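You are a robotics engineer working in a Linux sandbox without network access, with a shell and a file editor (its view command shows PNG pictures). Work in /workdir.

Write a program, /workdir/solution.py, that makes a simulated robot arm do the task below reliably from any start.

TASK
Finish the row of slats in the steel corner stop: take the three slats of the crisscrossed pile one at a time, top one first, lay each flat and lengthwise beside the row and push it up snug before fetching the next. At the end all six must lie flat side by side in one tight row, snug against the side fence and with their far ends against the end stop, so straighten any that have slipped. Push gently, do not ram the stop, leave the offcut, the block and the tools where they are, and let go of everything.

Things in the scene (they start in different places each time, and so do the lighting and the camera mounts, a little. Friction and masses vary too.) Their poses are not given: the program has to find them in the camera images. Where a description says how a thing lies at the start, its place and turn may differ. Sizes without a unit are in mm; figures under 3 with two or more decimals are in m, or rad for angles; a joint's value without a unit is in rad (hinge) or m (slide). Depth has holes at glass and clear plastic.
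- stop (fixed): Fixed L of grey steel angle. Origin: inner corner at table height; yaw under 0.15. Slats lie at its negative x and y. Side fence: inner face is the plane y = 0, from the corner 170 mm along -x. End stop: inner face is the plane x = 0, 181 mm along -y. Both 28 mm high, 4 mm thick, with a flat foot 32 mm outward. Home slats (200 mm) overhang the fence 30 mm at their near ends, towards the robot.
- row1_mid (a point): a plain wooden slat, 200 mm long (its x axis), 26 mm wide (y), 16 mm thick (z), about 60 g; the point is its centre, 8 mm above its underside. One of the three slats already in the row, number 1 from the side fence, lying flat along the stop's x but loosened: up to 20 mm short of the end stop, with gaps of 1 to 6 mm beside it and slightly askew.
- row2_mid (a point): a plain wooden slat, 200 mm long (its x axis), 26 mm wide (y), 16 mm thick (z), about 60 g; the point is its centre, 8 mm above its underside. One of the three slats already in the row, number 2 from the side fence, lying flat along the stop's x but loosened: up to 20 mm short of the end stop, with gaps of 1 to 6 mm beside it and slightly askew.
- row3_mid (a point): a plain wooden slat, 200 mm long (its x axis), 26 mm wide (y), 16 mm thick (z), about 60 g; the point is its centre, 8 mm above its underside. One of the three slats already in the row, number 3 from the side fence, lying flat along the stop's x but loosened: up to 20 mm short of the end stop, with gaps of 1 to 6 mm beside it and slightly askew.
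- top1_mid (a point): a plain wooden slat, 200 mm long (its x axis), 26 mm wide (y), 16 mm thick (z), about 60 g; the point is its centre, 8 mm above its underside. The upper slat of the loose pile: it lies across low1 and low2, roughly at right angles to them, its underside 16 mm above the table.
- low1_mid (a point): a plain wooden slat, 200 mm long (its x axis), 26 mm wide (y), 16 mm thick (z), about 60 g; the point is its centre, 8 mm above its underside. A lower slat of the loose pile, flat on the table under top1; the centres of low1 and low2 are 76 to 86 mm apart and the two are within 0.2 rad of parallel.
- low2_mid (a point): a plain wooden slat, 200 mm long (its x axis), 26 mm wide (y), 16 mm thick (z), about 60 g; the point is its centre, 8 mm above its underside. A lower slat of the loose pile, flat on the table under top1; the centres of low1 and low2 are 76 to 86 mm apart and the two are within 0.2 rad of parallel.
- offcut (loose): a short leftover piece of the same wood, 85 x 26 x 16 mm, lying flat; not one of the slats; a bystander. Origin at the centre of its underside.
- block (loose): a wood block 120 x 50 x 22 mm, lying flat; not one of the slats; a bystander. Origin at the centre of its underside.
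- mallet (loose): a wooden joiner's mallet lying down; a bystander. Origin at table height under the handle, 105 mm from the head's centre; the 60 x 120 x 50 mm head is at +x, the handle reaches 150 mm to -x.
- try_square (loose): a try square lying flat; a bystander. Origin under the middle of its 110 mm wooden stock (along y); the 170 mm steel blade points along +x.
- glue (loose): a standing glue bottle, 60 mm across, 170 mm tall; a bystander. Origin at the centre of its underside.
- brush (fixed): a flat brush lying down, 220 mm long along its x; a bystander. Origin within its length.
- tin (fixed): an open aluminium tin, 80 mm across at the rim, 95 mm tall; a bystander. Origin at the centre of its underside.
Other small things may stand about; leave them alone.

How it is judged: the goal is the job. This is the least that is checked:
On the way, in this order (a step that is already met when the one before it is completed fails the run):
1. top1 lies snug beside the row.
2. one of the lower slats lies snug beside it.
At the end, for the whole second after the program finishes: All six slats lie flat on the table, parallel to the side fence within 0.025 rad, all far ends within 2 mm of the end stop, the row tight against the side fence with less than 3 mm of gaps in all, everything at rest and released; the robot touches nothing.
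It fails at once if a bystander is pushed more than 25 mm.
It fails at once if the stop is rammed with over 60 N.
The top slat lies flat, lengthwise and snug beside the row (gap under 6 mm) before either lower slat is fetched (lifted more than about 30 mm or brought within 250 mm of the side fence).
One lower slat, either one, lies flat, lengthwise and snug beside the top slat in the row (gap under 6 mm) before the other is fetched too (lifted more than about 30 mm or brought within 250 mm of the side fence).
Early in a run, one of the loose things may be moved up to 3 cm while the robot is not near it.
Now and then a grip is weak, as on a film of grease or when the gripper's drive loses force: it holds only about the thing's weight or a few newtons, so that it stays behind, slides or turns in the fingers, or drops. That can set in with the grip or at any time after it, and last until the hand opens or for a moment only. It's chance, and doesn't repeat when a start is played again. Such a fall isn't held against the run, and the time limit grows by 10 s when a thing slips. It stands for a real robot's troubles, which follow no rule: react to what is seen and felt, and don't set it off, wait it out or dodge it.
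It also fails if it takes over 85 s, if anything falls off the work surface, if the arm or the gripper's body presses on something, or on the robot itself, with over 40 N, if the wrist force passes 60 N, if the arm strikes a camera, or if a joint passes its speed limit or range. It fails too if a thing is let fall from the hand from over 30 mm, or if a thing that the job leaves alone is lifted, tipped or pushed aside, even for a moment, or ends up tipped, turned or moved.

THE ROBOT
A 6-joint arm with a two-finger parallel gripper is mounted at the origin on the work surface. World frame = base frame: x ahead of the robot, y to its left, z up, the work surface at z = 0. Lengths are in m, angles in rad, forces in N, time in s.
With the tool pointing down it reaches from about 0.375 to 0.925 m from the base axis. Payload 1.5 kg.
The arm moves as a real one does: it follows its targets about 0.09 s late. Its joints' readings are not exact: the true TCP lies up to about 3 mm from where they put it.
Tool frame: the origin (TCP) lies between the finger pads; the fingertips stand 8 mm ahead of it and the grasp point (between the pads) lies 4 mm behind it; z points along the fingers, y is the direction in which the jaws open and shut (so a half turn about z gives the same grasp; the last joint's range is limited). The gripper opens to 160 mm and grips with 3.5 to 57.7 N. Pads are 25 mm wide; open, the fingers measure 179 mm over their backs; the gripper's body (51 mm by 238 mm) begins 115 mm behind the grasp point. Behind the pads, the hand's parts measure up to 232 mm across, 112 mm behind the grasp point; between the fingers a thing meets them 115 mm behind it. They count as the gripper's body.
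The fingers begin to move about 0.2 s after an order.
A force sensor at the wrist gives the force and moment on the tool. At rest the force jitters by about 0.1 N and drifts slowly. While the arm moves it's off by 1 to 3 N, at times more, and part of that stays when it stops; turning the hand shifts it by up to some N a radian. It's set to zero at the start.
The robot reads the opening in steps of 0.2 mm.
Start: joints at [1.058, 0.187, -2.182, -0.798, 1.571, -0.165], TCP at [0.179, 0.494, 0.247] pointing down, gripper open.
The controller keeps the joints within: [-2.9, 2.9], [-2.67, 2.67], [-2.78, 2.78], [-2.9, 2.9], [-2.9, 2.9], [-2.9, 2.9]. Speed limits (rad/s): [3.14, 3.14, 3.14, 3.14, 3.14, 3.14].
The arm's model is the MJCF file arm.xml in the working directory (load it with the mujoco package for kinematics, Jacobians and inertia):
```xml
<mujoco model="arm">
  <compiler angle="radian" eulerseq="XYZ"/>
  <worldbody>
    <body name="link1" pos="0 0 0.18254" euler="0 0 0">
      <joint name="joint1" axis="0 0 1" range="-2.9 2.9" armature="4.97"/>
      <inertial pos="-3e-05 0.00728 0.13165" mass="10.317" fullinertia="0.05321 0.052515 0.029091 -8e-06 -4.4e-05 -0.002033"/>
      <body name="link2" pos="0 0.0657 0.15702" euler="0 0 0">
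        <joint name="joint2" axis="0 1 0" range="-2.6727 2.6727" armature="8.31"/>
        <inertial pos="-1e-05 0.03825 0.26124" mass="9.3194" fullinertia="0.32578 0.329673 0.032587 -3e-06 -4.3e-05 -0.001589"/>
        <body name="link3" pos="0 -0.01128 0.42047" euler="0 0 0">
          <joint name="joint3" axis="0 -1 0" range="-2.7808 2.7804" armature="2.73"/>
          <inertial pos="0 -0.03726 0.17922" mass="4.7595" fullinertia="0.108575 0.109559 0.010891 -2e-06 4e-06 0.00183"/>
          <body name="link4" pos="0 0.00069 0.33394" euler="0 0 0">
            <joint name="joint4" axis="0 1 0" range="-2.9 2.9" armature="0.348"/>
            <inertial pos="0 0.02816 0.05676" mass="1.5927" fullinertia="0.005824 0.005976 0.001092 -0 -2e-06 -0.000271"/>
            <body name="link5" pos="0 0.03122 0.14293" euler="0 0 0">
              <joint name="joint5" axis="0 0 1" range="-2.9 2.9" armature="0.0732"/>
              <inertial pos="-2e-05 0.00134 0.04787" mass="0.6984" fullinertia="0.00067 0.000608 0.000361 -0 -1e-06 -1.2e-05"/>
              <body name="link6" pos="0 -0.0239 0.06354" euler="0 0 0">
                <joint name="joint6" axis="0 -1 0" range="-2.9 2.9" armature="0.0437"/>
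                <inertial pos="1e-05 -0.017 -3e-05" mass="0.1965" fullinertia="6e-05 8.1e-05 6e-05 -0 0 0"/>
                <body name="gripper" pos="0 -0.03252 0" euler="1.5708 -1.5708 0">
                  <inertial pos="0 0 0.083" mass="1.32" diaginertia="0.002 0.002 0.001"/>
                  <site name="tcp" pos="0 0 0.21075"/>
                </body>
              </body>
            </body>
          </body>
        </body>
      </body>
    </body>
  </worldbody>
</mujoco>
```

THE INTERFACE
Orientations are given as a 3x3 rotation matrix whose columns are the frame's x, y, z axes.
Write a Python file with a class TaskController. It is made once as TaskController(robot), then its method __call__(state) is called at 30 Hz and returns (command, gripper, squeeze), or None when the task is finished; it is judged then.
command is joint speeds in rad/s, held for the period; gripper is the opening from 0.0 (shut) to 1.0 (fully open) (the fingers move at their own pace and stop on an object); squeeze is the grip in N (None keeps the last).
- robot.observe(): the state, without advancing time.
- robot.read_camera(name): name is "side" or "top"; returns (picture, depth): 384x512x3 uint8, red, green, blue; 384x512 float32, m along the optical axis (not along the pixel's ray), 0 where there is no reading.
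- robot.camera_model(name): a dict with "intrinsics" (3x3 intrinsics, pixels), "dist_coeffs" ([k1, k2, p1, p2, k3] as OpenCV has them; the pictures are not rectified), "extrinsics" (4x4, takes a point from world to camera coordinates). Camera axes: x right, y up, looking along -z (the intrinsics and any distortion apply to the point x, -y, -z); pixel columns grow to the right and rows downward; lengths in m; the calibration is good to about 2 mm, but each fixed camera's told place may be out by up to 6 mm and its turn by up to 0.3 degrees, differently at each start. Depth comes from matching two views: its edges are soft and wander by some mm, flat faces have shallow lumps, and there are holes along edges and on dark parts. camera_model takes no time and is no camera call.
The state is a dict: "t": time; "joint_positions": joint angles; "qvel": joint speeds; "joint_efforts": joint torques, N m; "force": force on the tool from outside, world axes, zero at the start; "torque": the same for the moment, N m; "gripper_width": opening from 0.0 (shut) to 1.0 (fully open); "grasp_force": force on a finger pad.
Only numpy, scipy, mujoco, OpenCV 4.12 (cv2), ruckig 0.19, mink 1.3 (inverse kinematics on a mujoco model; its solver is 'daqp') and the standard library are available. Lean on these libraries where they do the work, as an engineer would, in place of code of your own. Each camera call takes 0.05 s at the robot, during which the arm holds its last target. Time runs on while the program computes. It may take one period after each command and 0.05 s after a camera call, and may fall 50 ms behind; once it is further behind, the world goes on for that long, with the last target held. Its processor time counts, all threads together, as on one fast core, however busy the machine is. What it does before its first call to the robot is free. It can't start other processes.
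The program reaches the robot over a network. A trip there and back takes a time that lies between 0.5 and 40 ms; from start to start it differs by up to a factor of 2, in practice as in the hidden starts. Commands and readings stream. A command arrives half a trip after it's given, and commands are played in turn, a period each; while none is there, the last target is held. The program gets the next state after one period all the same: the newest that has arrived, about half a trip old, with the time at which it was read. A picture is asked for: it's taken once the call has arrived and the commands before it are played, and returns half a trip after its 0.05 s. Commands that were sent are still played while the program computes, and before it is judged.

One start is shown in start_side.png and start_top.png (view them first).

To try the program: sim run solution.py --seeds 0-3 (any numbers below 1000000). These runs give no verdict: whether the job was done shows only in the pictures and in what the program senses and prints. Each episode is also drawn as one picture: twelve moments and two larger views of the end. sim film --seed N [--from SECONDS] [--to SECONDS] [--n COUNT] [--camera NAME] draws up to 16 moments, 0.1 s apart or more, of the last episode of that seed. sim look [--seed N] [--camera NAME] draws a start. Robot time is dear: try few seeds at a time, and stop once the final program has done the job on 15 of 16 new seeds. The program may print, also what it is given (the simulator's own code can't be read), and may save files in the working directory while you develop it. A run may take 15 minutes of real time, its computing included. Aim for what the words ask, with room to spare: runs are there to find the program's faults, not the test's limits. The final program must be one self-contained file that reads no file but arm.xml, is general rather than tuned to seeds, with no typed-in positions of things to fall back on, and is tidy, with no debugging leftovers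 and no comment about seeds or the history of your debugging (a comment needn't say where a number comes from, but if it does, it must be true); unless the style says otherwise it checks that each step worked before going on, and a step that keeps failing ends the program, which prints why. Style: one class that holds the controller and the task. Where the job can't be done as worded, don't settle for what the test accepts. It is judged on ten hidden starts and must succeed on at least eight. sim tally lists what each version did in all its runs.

View /workdir/start_side.png

View /workdir/start_top.png

```bash
cd /workdir; ls -la; sim --help; sim run --help; sim look --help; sim film --help; nproc; python -V
```

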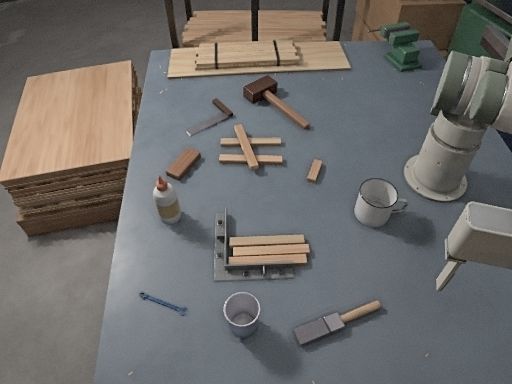

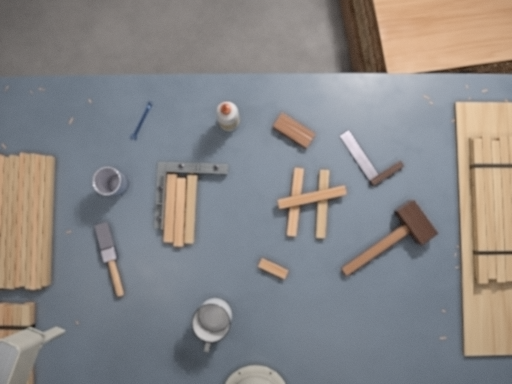

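```text
total 508
drwxr-xr-x  3 agent agent   4096 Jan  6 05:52 .
drwxr-xr-x 23 root  root    4096 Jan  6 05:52 ..
-rw-r--r--  1 agent agent   2090 Jan  1  1970 arm.xml
drwxr-xr-x  2 agent agent   4096 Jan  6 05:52 pics
-rw-r--r--  1 agent agent 271787 Jan  1  1970 start_side.png
-rw-r--r--  1 agent agent 227892 Jan  1  1970 start_top.png
usage: sim [-h] {run,look,film,tally} ...

positional arguments:
  {run,look,film,tally}

options:
  -h, --help            show this help message and exit
usage: sim run [-h] [--seeds SEEDS] [--film] program

positional arguments:
  program

options:
  -h, --help     show this help message and exit
  --seeds SEEDS
  --film
usage: sim look [-h] [--seed SEED] [--camera CAMERA]

options:
  -h, --help       show this help message and exit
  --seed SEED
  --camera CAMERA
usage: sim film [-h] [--seed SEED] [--from START] [--to STOP] [--n N]
                [--camera CAMERA]

options:
  -h, --help       show this help message and exit
  --seed SEED
  --from START
  --to STOP
  --n N
  --camera CAMERA
4
Python 3.13.15
```

```bash
cd /workdir; mkdir -p dev data; cat > dev/cap.py <<'E'
import numpy as np, pickle, os, time
class TaskController:
    def __init__(s, robot):
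        s.r=robot
    def __call__(s, st):
        d={'st':st}
        for n in ('top','side'):
            d[n]=[s.r.read_camera(n) for _ in range(3)]
            d[n+'_m']=s.r.camera_model(n)
        k=len(os.listdir('/workdir/data'))
        pickle.dump(d,open(f'/workdir/data/cap{k}.pkl','wb'))
        print(k,st,d['top_m'],d['side_m'], s.r.observe()['t'])
        return None
E
sim run dev/cap.py --seeds 0-7; ls data pics
```

```text
seed 0: ran (1.66 s)
  peaks (forces smoothed over 0.04 s; joint_speed as a share of its limit): {'wrist_N': 0.03, 'joint_speed': 0.0}
  printed:
    0 {'t': 0.0, 'joint_positions': array([ 1.05776897,  0.19244979, -2.18152277, -0.79189063,  1.57085588,
           -0.16527463]), 'qvel': array([ 1.93423318e-04, -1.89069104e-04, -4.95418364e-04,  8.31885559e-05,
           -6.41455040e-04, -6.45588664e-06]), 'joint_efforts': array([-9.40978553e-02, -3.17152471e+01,  2.15353125e+01, -4.98331002e+00,
           -1.14951083e-02,  5.02904517e-03]), 'force': array([0., 0., 0.]), 'torque': array([-3.33708784e-05, -4.69538920e-04,  2.84028976e-04]), 'grasp_force': 0.0, 'gripper_width': 1.0001500375093775} {'intrinsics': array([[406.15498348,   0.        , 254.90571144],
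           [  0.        , 406.15498348, 193.34449907],
           [  0.        ,   0.        ,   1.        ]]), 'dist_coeffs': array([-0.04326011,  0.        ,  0.        ,  0.        ,  0.        ]), 'extrinsics': array([[-0.00735502, -0.99997066,  0.00214095, -0.00162217],
           [ 0.99777281, -0.00719687,  0.06631455, -0.58815696],
           [-0.06629719,  0.00262393,  0.99779647, -1.14930061],
           [ 0.        ,  0.        ,  0.        ,  1.        ]])} {'intrinsics': array([[392.49055773,   0.        , 258.47187285],
           [  0.        , 392.49055773, 182.73713285],
           [  0.        ,   0.        ,   1.        ]]), 'dist_coeffs': array([-0.11459429,  0.        ,  0.        ,  0.        ,  0.        ]), 'extrinsics': array([[-0.99970063,  0.01938254,  0.01493239,  0.58599136],
           [-0.00417248, -0.73640526,  0.67652781, -0.03188145],
           [ 0.02410911,  0.67626297,  0.73626567, -1.18575274],
           [ 0.        ,  0.        ,  0.        ,  1.        ]])} 0.3583
seed 1: ran (1.67 s)
  peaks (forces smoothed over 0.04 s; joint_speed as a share of its limit): {'wrist_N': 0.03, 'joint_speed': 0.0}
  printed:
    2 {'t': 0.0, 'joint_positions': array([ 1.05780387,  0.19248178, -2.18157144, -0.79192537,  1.57086574,
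           -0.16518231]), 'qvel': array([-0.00024964,  0.00012326, -0.00040092,  0.00032318,  0.00059145,
            0.00055259]), 'joint_efforts': array([-9.05860730e-02, -3.17364828e+01,  2.15433276e+01, -4.98090505e+00,
            6.40015288e-03,  1.36319514e-02]), 'force': array([0., 0., 0.]), 'torque': array([0.00544222, 0.00362794, 0.00205069]), 'grasp_force': 0.0, 'gripper_width': 1.0001500375093775} {'intrinsics': array([[406.15498348,   0.        , 254.90571144],
           [  0.        , 406.15498348, 193.34449907],
           [  0.        ,   0.        ,   1.        ]]), 'dist_coeffs': array([-0.04326011,  0.        ,  0.        ,  0.        ,  0.        ]), 'extrinsics': array([[-2.01467603e-02, -9.99794471e-01, -2.26369841e-03,
             2.03985806e-02],
           [ 9.96887149e-01, -2.02606907e-02,  7.61939442e-02,
            -5.83395400e-01],
           [-7.62241483e-02, -7.21590724e-04,  9.97090447e-01,
            -1.16572870e+00],
           [ 0.00000000e+00,  0.00000000e+00,  0.00000000e+00,
             1.00000000e+00]])} {'intrinsics': array([[392.49055773,   0.        , 258.47187285],
           [  0.        , 392.49055773, 182.73713285],
           [  0.        ,   0.        ,   1.        ]]), 'dist_coeffs': array([-0.11459429,  0.        ,  0.        ,  0.        ,  0.        ]), 'extrinsics': array([[-0.99834575,  0.05563078, -0.0145252 ,  0.58242972],
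           [-0.05094917, -0.73890053,  0.67188555,  0.00375649],
           [ 0.02664483,  0.67151413,  0.74051254, -1.20771735],
           [ 0.        ,  0.        ,  0.        ,  1.        ]])} 0.3667
seed 2: ran (1.67 s)
  peaks (forces smoothed over 0.04 s; joint_speed as a share of its limit): {'wrist_N': 0.03, 'joint_speed': 0.0}
  printed:
    1 {'t': 0.0, 'joint_positions': array([ 1.05785085,  0.19248297, -2.18154899, -0.79189388,  1.57082776,
           -0.1651543 ]), 'qvel': array([-0.00032954, -0.00027676,  0.00055363,  0.00058101,  0.000281  ,
           -0.00047757]), 'joint_efforts': array([-9.40396790e-02, -3.17507577e+01,  2.15346796e+01, -4.98363285e+00,
           -1.00256673e-02, -1.31139370e-02]), 'force': array([0., 0., 0.]), 'torque': array([-8.35442988e-05,  7.90636113e-04,  5.96213516e-04]), 'grasp_force': 0.0, 'gripper_width': 1.0001500375093775} {'intrinsics': array([[406.15498348,   0.        , 254.90571144],
           [  0.        , 406.15498348, 193.34449907],
           [  0.        ,   0.        ,   1.        ]]), 'dist_coeffs': array([-0.04326011,  0.        ,  0.        ,  0.        ,  0.        ]), 'extrinsics': array([[ 0.01459724, -0.99956326,  0.02569457, -0.013833  ],
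           [ 0.9973162 ,  0.01639865,  0.07135461, -0.59010581],
           [-0.0717448 ,  0.02458403,  0.99712001, -1.17305993],
           [ 0.        ,  0.        ,  0.        ,  1.        ]])} {'intrinsics': array([[392.49055773,   0.        , 258.47187285],
           [  0.        , 392.49055773, 182.73713285],
           [  0.        ,   0.        ,   1.        ]]), 'dist_coeffs': array([-0.11459429,  0.        ,  0.        ,  0.        ,  0.        ]), 'extrinsics': array([[-0.99997057,  0.00751924,  0.00152505,  0.60278151],
           [-0.00455236, -0.74149086,  0.67094753, -0.03355467],
           [ 0.00617582,  0.67092084,  0.74150326, -1.2143282 ],
           [ 0.        ,  0.        ,  0.        ,  1.        ]])} 0.3667
seed 3: ran (1.67 s)
  peaks (forces smoothed over 0.04 s; joint_speed as a share of its limit): {'wrist_N': 0.03, 'joint_speed': 0.0}
  printed:
    3 {'t': 0.0, 'joint_positions': array([ 1.057817  ,  0.19247669, -2.18158385, -0.79189785,  1.57091271,
           -0.1652007 ]), 'qvel': array([-0.00043505,  0.00033044,  0.00021632,  0.00070855, -0.0002338 ,
           -0.00032711]), 'joint_efforts': array([-1.07593730e-01, -3.17747410e+01,  2.15310313e+01, -4.96546450e+00,
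           -2.38377285e-03, -3.77101634e-03]), 'force': array([0., 0., 0.]), 'torque': array([-0.00428436,  0.00067105,  0.00326608]), 'grasp_force': 0.0, 'gripper_width': 1.0001500375093775} {'intrinsics': array([[406.15498348,   0.        , 254.90571144],
           [  0.        , 406.15498348, 193.34449907],
           [  0.        ,   0.        ,   1.        ]]), 'dist_coeffs': array([-0.04326011,  0.        ,  0.        ,  0.        ,  0.        ]), 'extrinsics': array([[ 0.02341838, -0.999684  , -0.00913684,  0.00685007],
           [ 0.9988658 ,  0.02301826,  0.04168069, -0.56774827],
           [-0.04145721, -0.01010257,  0.9990892 , -1.19041155],
           [ 0.        ,  0.        ,  0.        ,  1.        ]])} {'intrinsics': array([[392.49055773,   0.        , 258.47187285],
           [  0.        , 392.49055773, 182.73713285],
           [  0.        ,   0.        ,   1.        ]]), 'dist_coeffs': array([-0.11459429,  0.        ,  0.        ,  0.        ,  0.        ]), 'extrinsics': array([[-0.99976033,  0.02111818,  0.00577053,  0.5718563 ],
           [-0.01110016, -0.71617683,  0.6978306 , -0.0456416 ],
           [ 0.01886963,  0.69759929,  0.7162396 , -1.19791316],
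           [ 0.        ,  0.        ,  0.        ,  1.        ]])} 0.3667
seed 4: ran (1.67 s)
  peaks (forces smoothed over 0.04 s; joint_speed as a share of its limit): {'wrist_N': 0.03, 'joint_speed': 0.0}
  printed:
    4 {'t': 0.0, 'joint_positions': array([ 1.05781209,  0.19248324, -2.18155885, -0.79186986,  1.57087302,
           -0.16520308]), 'qvel': array([-1.96990262e-04,  1.62033444e-04, -3.60405111e-05,  6.38539027e-05,
           -4.02941292e-04,  1.45949926e-04]), 'joint_efforts': array([-9.68638977e-02, -3.17633227e+01,  2.15309588e+01, -4.97721083e+00,
           -2.45083910e-02, -1.03105269e-02]), 'force': array([0., 0., 0.]), 'torque': array([ 0.00076001, -0.00142148,  0.00665181]), 'grasp_force': 0.0, 'gripper_width': 1.0001500375093775} {'intrinsics': array([[406.15498348,   0.        , 254.90571144],
           [  0.        , 406.15498348, 193.34449907],
           [  0.        ,   0.        ,   1.        ]]), 'dist_coeffs': array([-0.04326011,  0.        ,  0.        ,  0.        ,  0.        ]), 'extrinsics': array([[ 0.01205288, -0.99981319, -0.01510979,  0.00696113],
           [ 0.99673129,  0.01080578,  0.08006231, -0.58940962],
           [-0.07988408, -0.01602538,  0.99667533, -1.16680775],
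           [ 0.        ,  0.        ,  0.        ,  1.        ]])} {'intrinsics': array([[392.49055773,   0.        , 258.47187285],
           [  0.        , 392.49055773, 182.73713285],
           [  0.        ,   0.        ,   1.        ]]), 'dist_coeffs': array([-0.11459429,  0.        ,  0.        ,  0.        ,  0.        ]), 'extrinsics': array([[-0.9967917 ,  0.07985912,  0.00536832,  0.56230753],
           [-0.05596678, -0.74337607,  0.66652812, -0.01383913],
           [ 0.05721903,  0.66408926,  0.74546056, -1.21884799],
           [ 0.        ,  0.        ,  0.        ,  1.        ]])} 0.375
seed 5: ran (1.68 s)
  peaks (forces smoothed over 0.04 s; joint_speed as a share of its limit): {'wrist_N': 0.03, 'joint_speed': 0.0}
  printed:
    7 {'t': 0.0, 'joint_positions': array([ 1.05781963,  0.19244624, -2.18156792, -0.79195107,  1.57087965,
           -0.16524693]), 'qvel': array([ 4.71321037e-05,  6.86499459e-04, -1.66161445e-04, -2.22006459e-04,
            9.02402623e-05, -1.65296471e-05]), 'joint_efforts': array([-9.52620528e-02, -3.17930034e+01,  2.15147384e+01, -4.96974676e+00,
           -2.88548454e-02,  6.09076685e-03]), 'force': array([0., 0., 0.]), 'torque': array([-0.00640164, -0.00225153, -0.00054615]), 'grasp_force': 0.0, 'gripper_width': 1.0001500375093775} {'intrinsics': array([[406.15498348,   0.        , 254.90571144],
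           [  0.        , 406.15498348, 193.34449907],
           [  0.        ,   0.        ,   1.        ]]), 'dist_coeffs': array([-0.04326011,  0.        ,  0.        ,  0.        ,  0.        ]), 'extrinsics': array([[-0.01620759, -0.99971313,  0.01763415,  0.00660065],
           [ 0.99799061, -0.01509418,  0.06153794, -0.57549661],
           [-0.06125411,  0.0185961 ,  0.99794896, -1.16498701],
           [ 0.        ,  0.        ,  0.        ,  1.        ]])} {'intrinsics': array([[392.49055773,   0.        , 258.47187285],
           [  0.        , 392.49055773, 182.73713285],
           [  0.        ,   0.        ,   1.        ]]), 'dist_coeffs': array([-0.11459429,  0.        ,  0.        ,  0.        ,  0.        ]), 'extrinsics': array([[-0.99887484,  0.04357917, -0.01870581,  0.57922533],
           [-0.04463408, -0.73059182,  0.68135409, -0.02202303],
           [ 0.01602654,  0.68142237,  0.7317149 , -1.20247728],
           [ 0.        ,  0.        ,  0.        ,  1.        ]])} 0.375
seed 6: ran (1.74 s, 0.05 s of it while the program computed)
  peaks (forces smoothed over 0.04 s; joint_speed as a share of its limit): {'wrist_N': 0.03, 'joint_speed': 0.0}
  printed:
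    5 {'t': 0.0, 'joint_positions': array([ 1.05776583,  0.1924405 , -2.18156919, -0.79191282,  1.57081616,
           -0.16516033]), 'qvel': array([-4.73328043e-04,  5.62710774e-04,  1.93399860e-04,  1.32652551e-05,
           -3.12485157e-04,  1.93748993e-04]), 'joint_efforts': array([-1.01899606e-01, -3.17650320e+01,  2.15336082e+01, -4.96203477e+00,
            5.47283016e-03,  5.79275506e-03]), 'force': array([0., 0., 0.]), 'torque': array([ 0.0007918 , -0.00428408,  0.00295403]), 'grasp_force': 0.0, 'gripper_width': 1.0001500375093775} {'intrinsics': array([[406.15498348,   0.        , 254.90571144],
           [  0.        , 406.15498348, 193.34449907],
           [  0.        ,   0.        ,   1.        ]]), 'dist_coeffs': array([-0.04326011,  0.        ,  0.        ,  0.        ,  0.        ]), 'extrinsics': array([[ 0.01273374, -0.99991604,  0.00240291, -0.01605729],
           [ 0.99866458,  0.01283806,  0.05004246, -0.58952923],
           [-0.0500691 ,  0.00176248,  0.9987442 , -1.17223695],
           [ 0.        ,  0.        ,  0.        ,  1.        ]])} {'intrinsics': array([[392.49055773,   0.        , 258.47187285],
           [  0.        , 392.49055773, 182.73713285],
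           [  0.        ,   0.        ,   1.        ]]), 'dist_coeffs': array([-0.11459429,  0.        ,  0.        ,  0.        ,  0.        ]), 'extrinsics': array([[-0.99907357,  0.0402309 ,  0.01528005,  0.56923318],
           [-0.01884763, -0.7282439 ,  0.68505882, -0.04535695],
           [ 0.03868814,  0.68413617,  0.72832749, -1.20376442],
           [ 0.        ,  0.        ,  0.        ,  1.        ]])} 0.4333
seed 7: ran (1.67 s)
  peaks (forces smoothed over 0.04 s; joint_speed as a share of its limit): {'wrist_N': 0.03, 'joint_speed': 0.0}
  printed:
    6 {'t': 0.0, 'joint_positions': array([ 1.05777862,  0.19248443, -2.18157662, -0.79196448,  1.5708733 ,
           -0.16523563]), 'qvel': array([-3.82456460e-04,  3.45176414e-05,  1.80051768e-04,  4.07544277e-04,
            4.24040448e-04, -3.76807364e-04]), 'joint_efforts': array([-9.72843993e-02, -3.17467736e+01,  2.15204822e+01, -4.94659071e+00,
           -2.24343492e-02, -2.39698322e-02]), 'force': array([0., 0., 0.]), 'torque': array([ 0.00504846, -0.00175968, -0.00466127]), 'grasp_force': 0.0, 'gripper_width': 1.0001500375093775} {'intrinsics': array([[406.15498348,   0.        , 254.90571144],
           [  0.        , 406.15498348, 193.34449907],
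           [  0.        ,   0.        ,   1.        ]]), 'dist_coeffs': array([-0.04326011,  0.        ,  0.        ,  0.        ,  0.        ]), 'extrinsics': array([[ 2.98575175e-02, -9.99450909e-01, -1.43669678e-02,
             7.87884683e-04],
           [ 9.96456556e-01,  2.86312152e-02,  7.90859340e-02,
            -5.82324944e-01],
           [-7.86311649e-02, -1.66773689e-02,  9.96764268e-01,
            -1.14850178e+00],
           [ 0.00000000e+00,  0.00000000e+00,  0.00000000e+00,
             1.00000000e+00]])} {'intrinsics': array([[392.49055773,   0.        , 258.47187285],
           [  0.        , 392.49055773, 182.73713285],
           [  0.        ,   0.        ,   1.        ]]), 'dist_coeffs': array([-0.11459429,  0.        ,  0.        ,  0.        ,  0.        ]), 'extrinsics': array([[-0.99828421,  0.05532996, -0.01916305,  0.56996943],
           [-0.05437332, -0.75450282,  0.65404054,  0.01517519],
           [ 0.02172946,  0.65396031,  0.75621673, -1.19712506],
           [ 0.        ,  0.        ,  0.        ,  1.        ]])} 0.375
8 run
data:
cap0.pkl
cap1.pkl
cap2.pkl
cap3.pkl
cap4.pkl
cap5.pkl
cap6.pkl
cap7.pkl

pics:
```

```bash
cd /workdir; cat > dev/view.py <<'E'
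import numpy as np, pickle, cv2
def proj(m,P):
    E=m['extrinsics'];K=m['intrinsics'];k=m['dist_coeffs'][0]
    c=P@E[:3,:3].T+E[:3,3]
    x=c[...,0]/-c[...,2];y=c[...,1]/c[...,2]
    f=1+k*(x*x+y*y)
    return np.stack([K[0,0]*x*f+K[0,2],K[1,1]*y*f+K[1,2]],-1)
def cloud(m,d):
    v,u=np.mgrid[:384,:512]
    n=cv2.undistortPoints(np.stack([u,v],-1).reshape(-1,1,2).astype(np.float64),m['intrinsics'],m['dist_coeffs']).reshape(384,512,2)
    c=np.stack([n[...,0]*d,-n[...,1]*d,-d],-1)
    E=m['extrinsics']
    return (c-E[:3,3])@E[:3,:3]
if __name__=='__main__':
    ims=[];hs=[]
    for k in range(8):
        d=pickle.load(open(f'data/cap{k}.pkl','rb'))
        im,dp=d['top'][0]
        ims.append(cv2.resize(im[70:370,60:460,::-1],None,fx=2,fy=2,interpolation=cv2.INTER_CUBIC))
        P=cloud(d['top_m'],dp)
        h=cv2.applyColorMap(np.clip((P[...,2]+.01)/.05*255,0,255).astype(np.uint8),cv2.COLORMAP_TURBO);h[dp==0]=0
        hs.append(cv2.resize(h[70:370,60:460],None,fx=2,fy=2,interpolation=cv2.INTER_NEAREST))
    cv2.imwrite('pics/a.png',np.vstack([np.hstack(ims[0:2]),np.hstack(ims[2:4])]))
    cv2.imwrite('pics/b.png',np.vstack([np.hstack(ims[4:6]),np.hstack(ims[6:8])]))
    cv2.imwrite('pics/c.png',np.vstack([np.hstack(hs[0:2]),np.hstack(hs[2:4])]))
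E
python dev/view.py
```

View /workdir/pics/a.png

View /workdir/pics/b.png

View /workdir/pics/c.png

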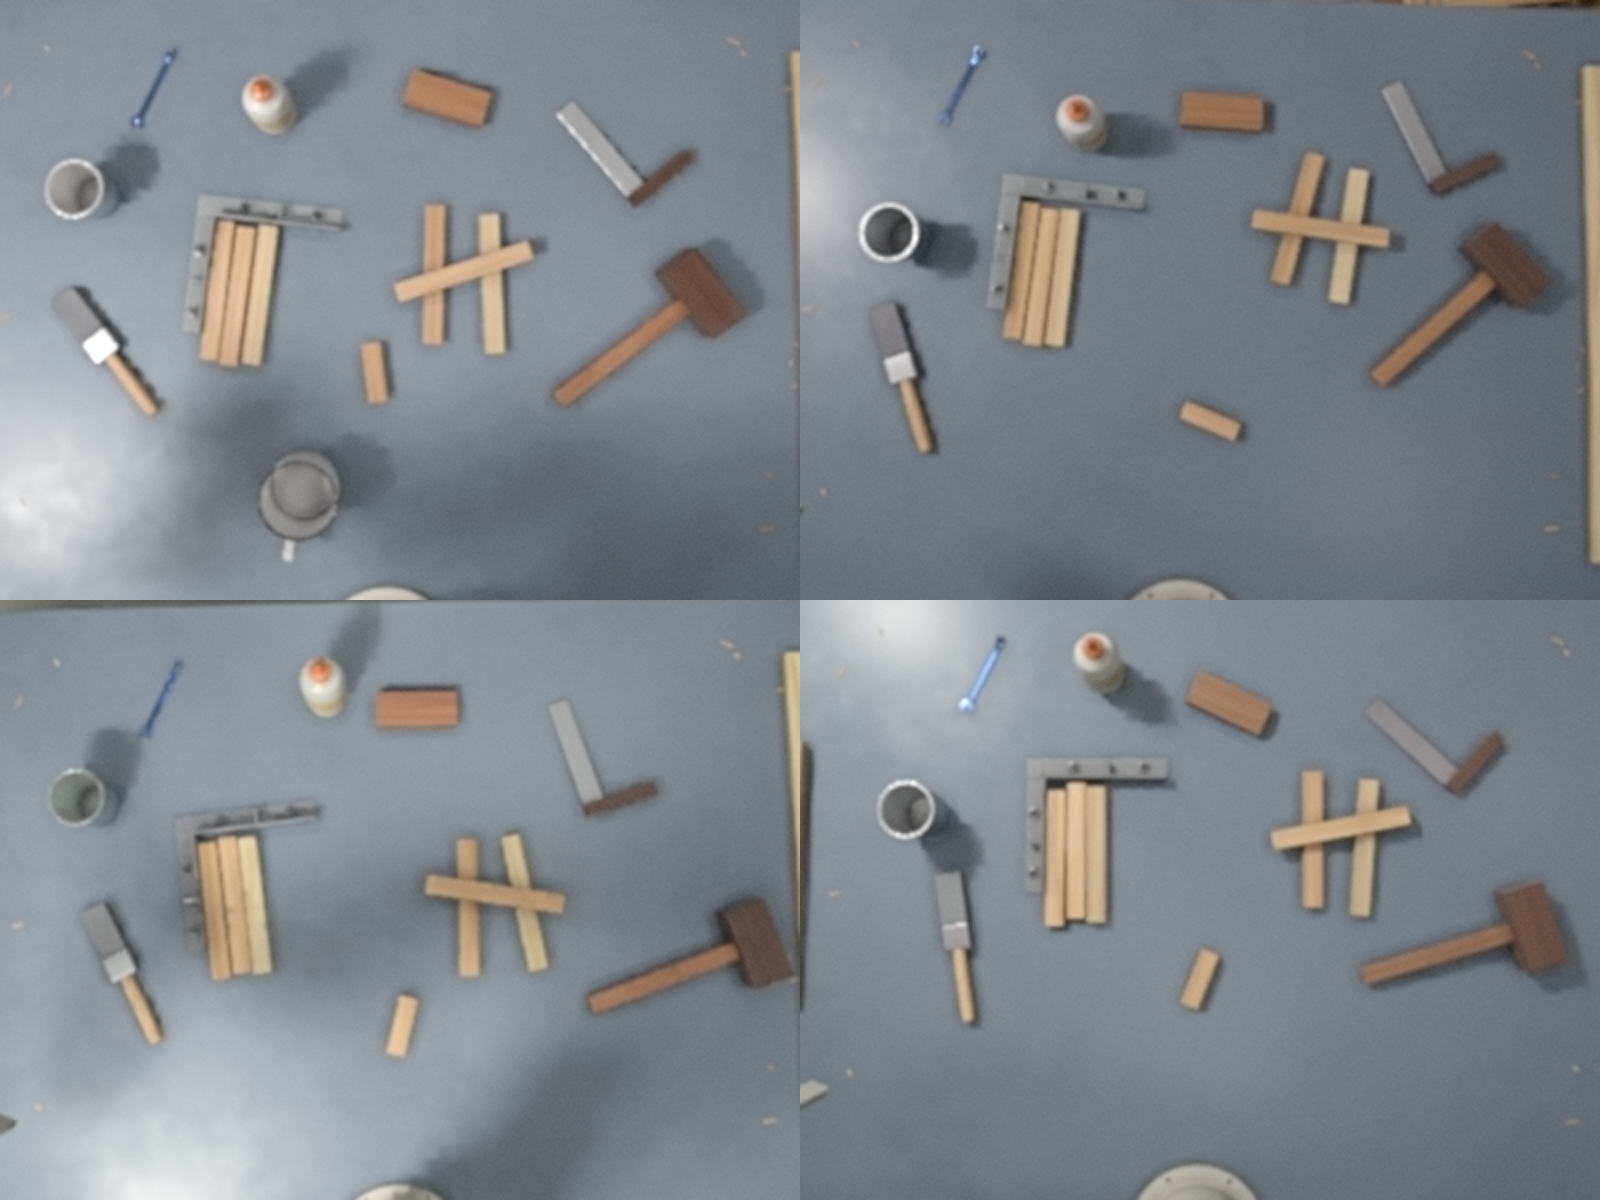

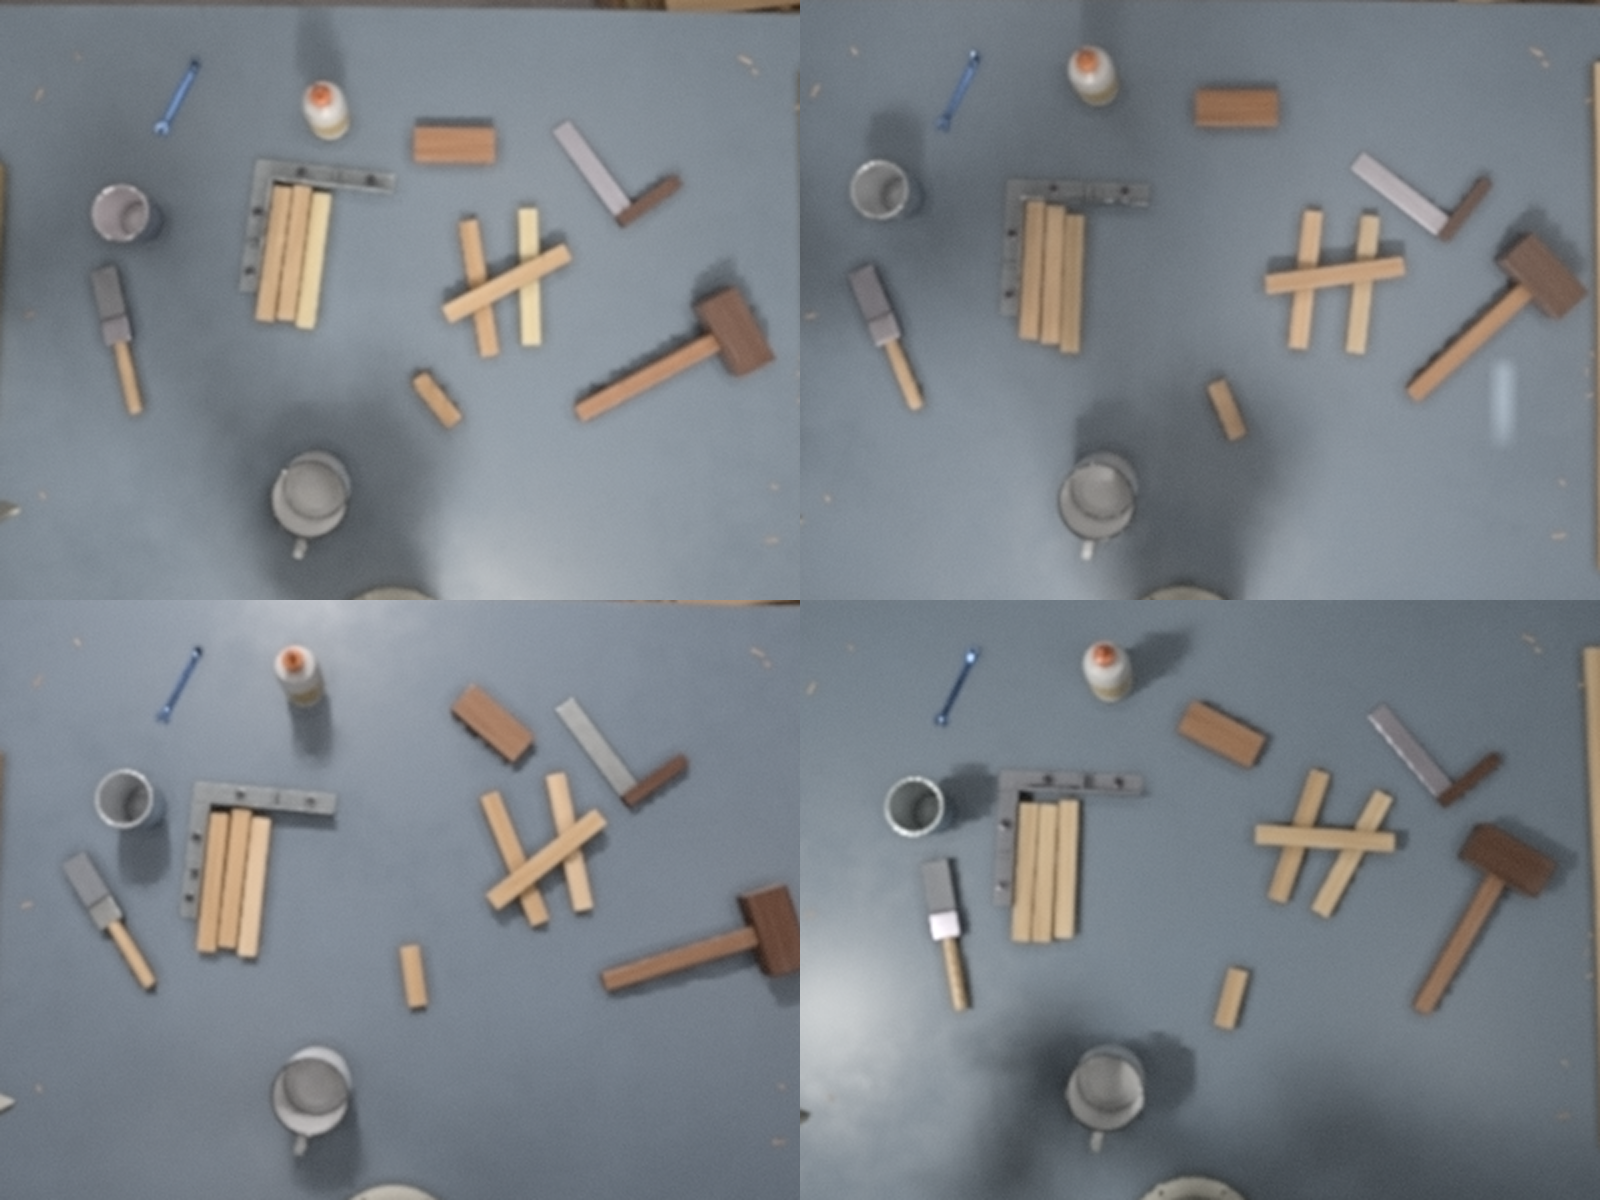

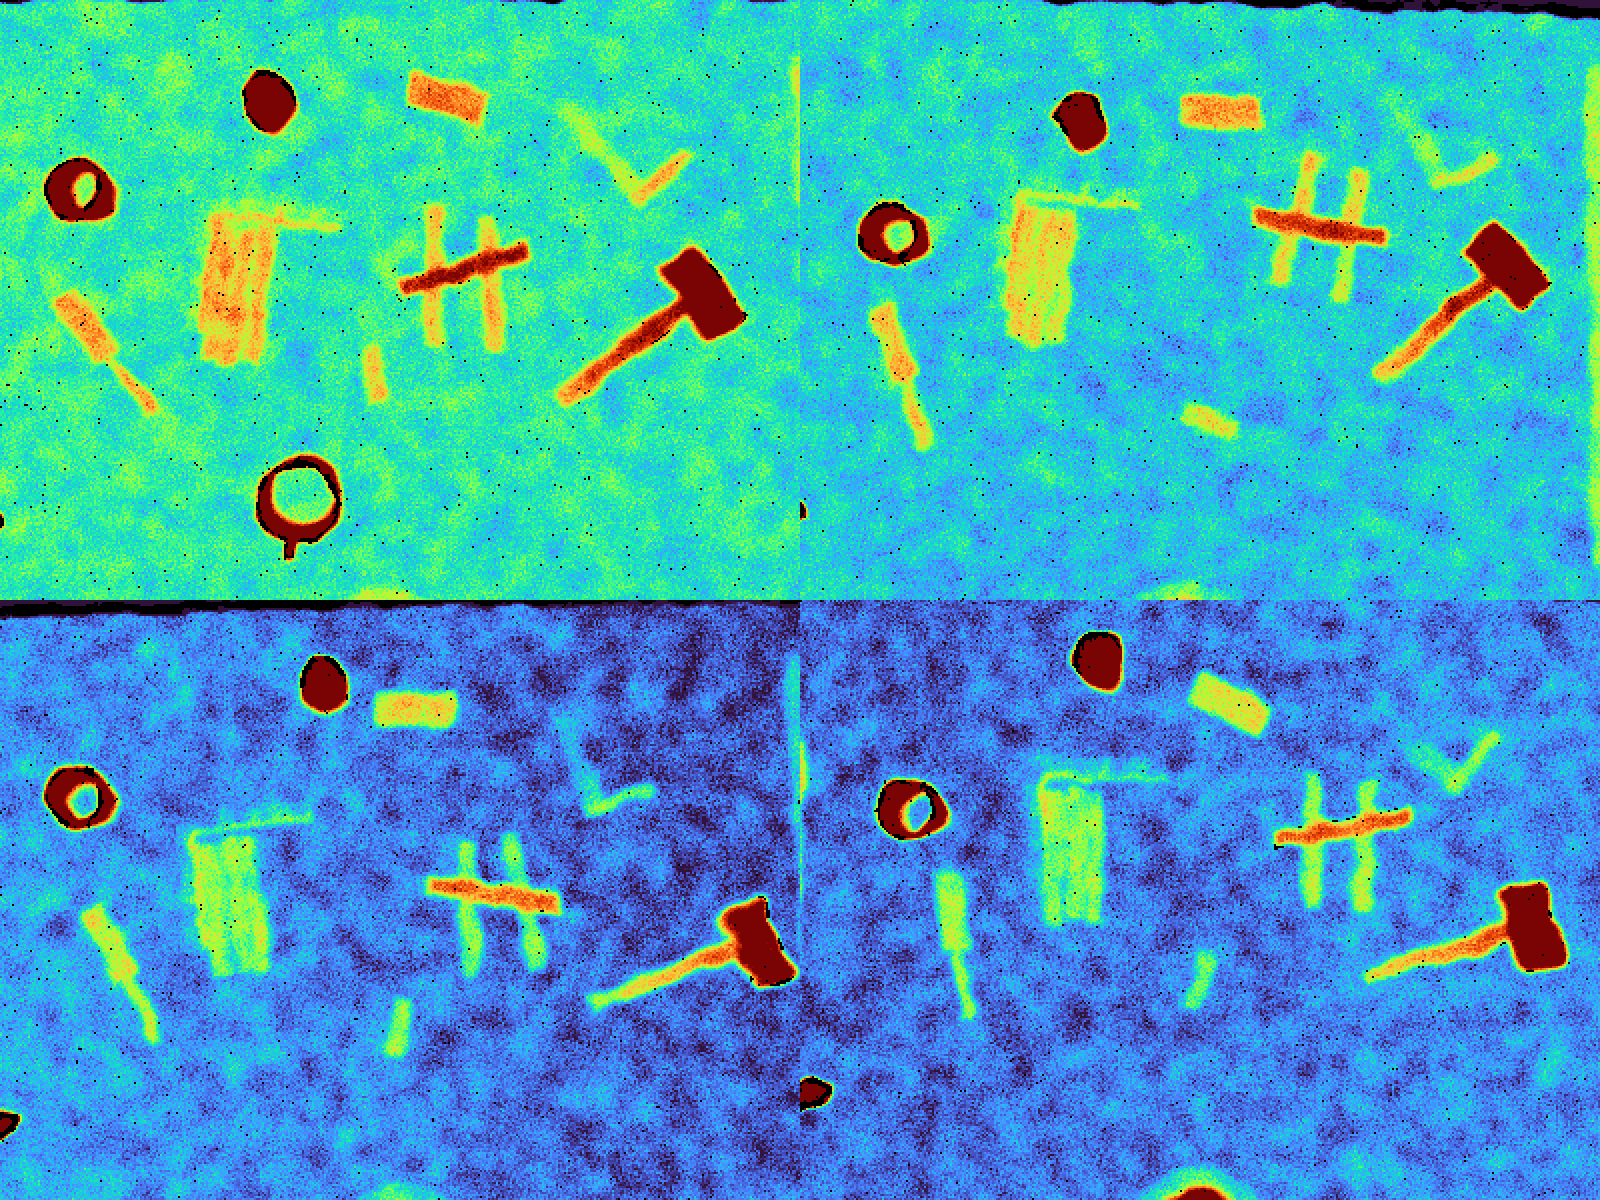

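```bash
cd /workdir; cat > dev/v2.py <<'E'
import sys; sys.path.insert(0,'dev')
from view import *
rows=[]
for k in range(8):
    d=pickle.load(open(f'data/cap{k}.pkl','rb'))
    out=[]
    for n in ('top','side'):
        m=d[n+'_m']; im=np.mean([a[0] for a in d[n]],0).astype(np.float32); 
        P=cloud(m,d[n][0][1]); ok=(d[n][0][1]>0)&(abs(P[...,2])<.02)&(P[...,0]>.2)&(P[...,0]<.85)&(abs(P[...,1])<.5)
        p=P[ok];A=np.c_[p[:,:2]-[.55,0],np.ones(len(p))];w=np.ones(len(p),bool)
        for i in range(5):
            c=np.linalg.lstsq(A[w],p[w,2],rcond=None)[0];r=p[:,2]-A@c;w=abs(r)<.005
        P2=cloud(m,d[n][1][1])
        E=m['extrinsics']
        print(k,n,c.round(4),r[w].std().round(4),'temporal',np.std((P2-P)[ok&(d[n][1][1]>0)][:,2]).round(4),(-E[:3,:3].T@E[:3,3]).round(3), 'mug',np.percentile(P[...,2][(d[n][0][1]>0)&(np.hypot(P[...,0]-.23,P[...,1]-.11)<.07)],98).round(3))
        x,y=np.meshgrid(np.arange(.76,.36,-.001),np.arange(.36,-.36,-.001),indexing='ij')
        uv=proj(m,np.stack([x,y,x*0+.016+c[2]],-1)).astype(np.float32)
        o=cv2.remap(im,uv[...,0],uv[...,1],cv2.INTER_CUBIC)
        out.append(o[...,::-1])
    rows.append(np.hstack(out))
cv2.imwrite('pics/a.png',np.vstack(rows[:3]))
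E
python dev/v2.py
```

View /workdir/pics/a.png

```text
0 top [-0.0003  0.0012  0.0077] 0.0024 temporal 0.0036 [ 0.511 -0.003  1.186] mug 0.084
0 side [-0.0047  0.002  -0.0016] 0.0023 temporal 0.0031 [0.614 0.767 0.886] mug 0.083
1 top [0.0037 0.0003 0.0045] 0.0024 temporal 0.0037 [0.505 0.025 1.212] mug 0.009
1 side [ 0.0066  0.0005 -0.0029] 0.0023 temporal 0.0032 [0.61  0.785 0.922] mug 0.002
2 top [-0.0022  0.0052 -0.0023] 0.0024 temporal 0.0037 [0.493 0.008 1.207] mug 0.005
2 side [-0.0029 -0.0014 -0.0018] 0.0023 temporal 0.0031 [0.614 0.781 0.9  ] mug 0.003
3 top [ 0.0001 -0.0032 -0.0021] 0.0024 temporal 0.0039 [0.518 0.008 1.213] mug 0.004
3 side [ 0.0006 -0.0063  0.0046] 0.0023 temporal 0.003 [0.594 0.791 0.887] mug 0.007
4 top [-0.001  -0.0003 -0.0013] 0.0024 temporal 0.0038 [ 0.494 -0.005  1.21 ] mug 0.072
4 side [-0.0027  0.0021 -0.0057] 0.0023 temporal 0.0032 [0.629 0.754 0.915] mug 0.08
5 top [ 0.001  -0.0043  0.0058] 0.0024 temporal 0.0037 [ 0.53  -0.006  1.2  ] mug 0.082
5 side [ 0.004  -0.0016  0.0055] 0.0023 temporal 0.003 [0.614 0.768 0.899] mug 0.087
6 top [ 0.0047 -0.0009 -0.0052] 0.0024 temporal 0.0038 [ 0.49  -0.002  1.191] mug 0.068
6 side [-0.0003 -0.0003  0.0011] 0.0022 temporal 0.0032 [0.596 0.763 0.906] mug 0.084
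7 top [-0.     -0.0002  0.0009] 0.0024 temporal 0.0037 [0.503 0.02  1.198] mug 0.077
7 side [0.0013 0.0016 0.0006] 0.0023 temporal 0.0031 [0.597 0.778 0.906] mug 0.082
[ WARN:0@4.913] global loadsave.cpp:1063 imwrite_ Unsupported depth image for selected encoder is fallbacked to CV_8U.
```

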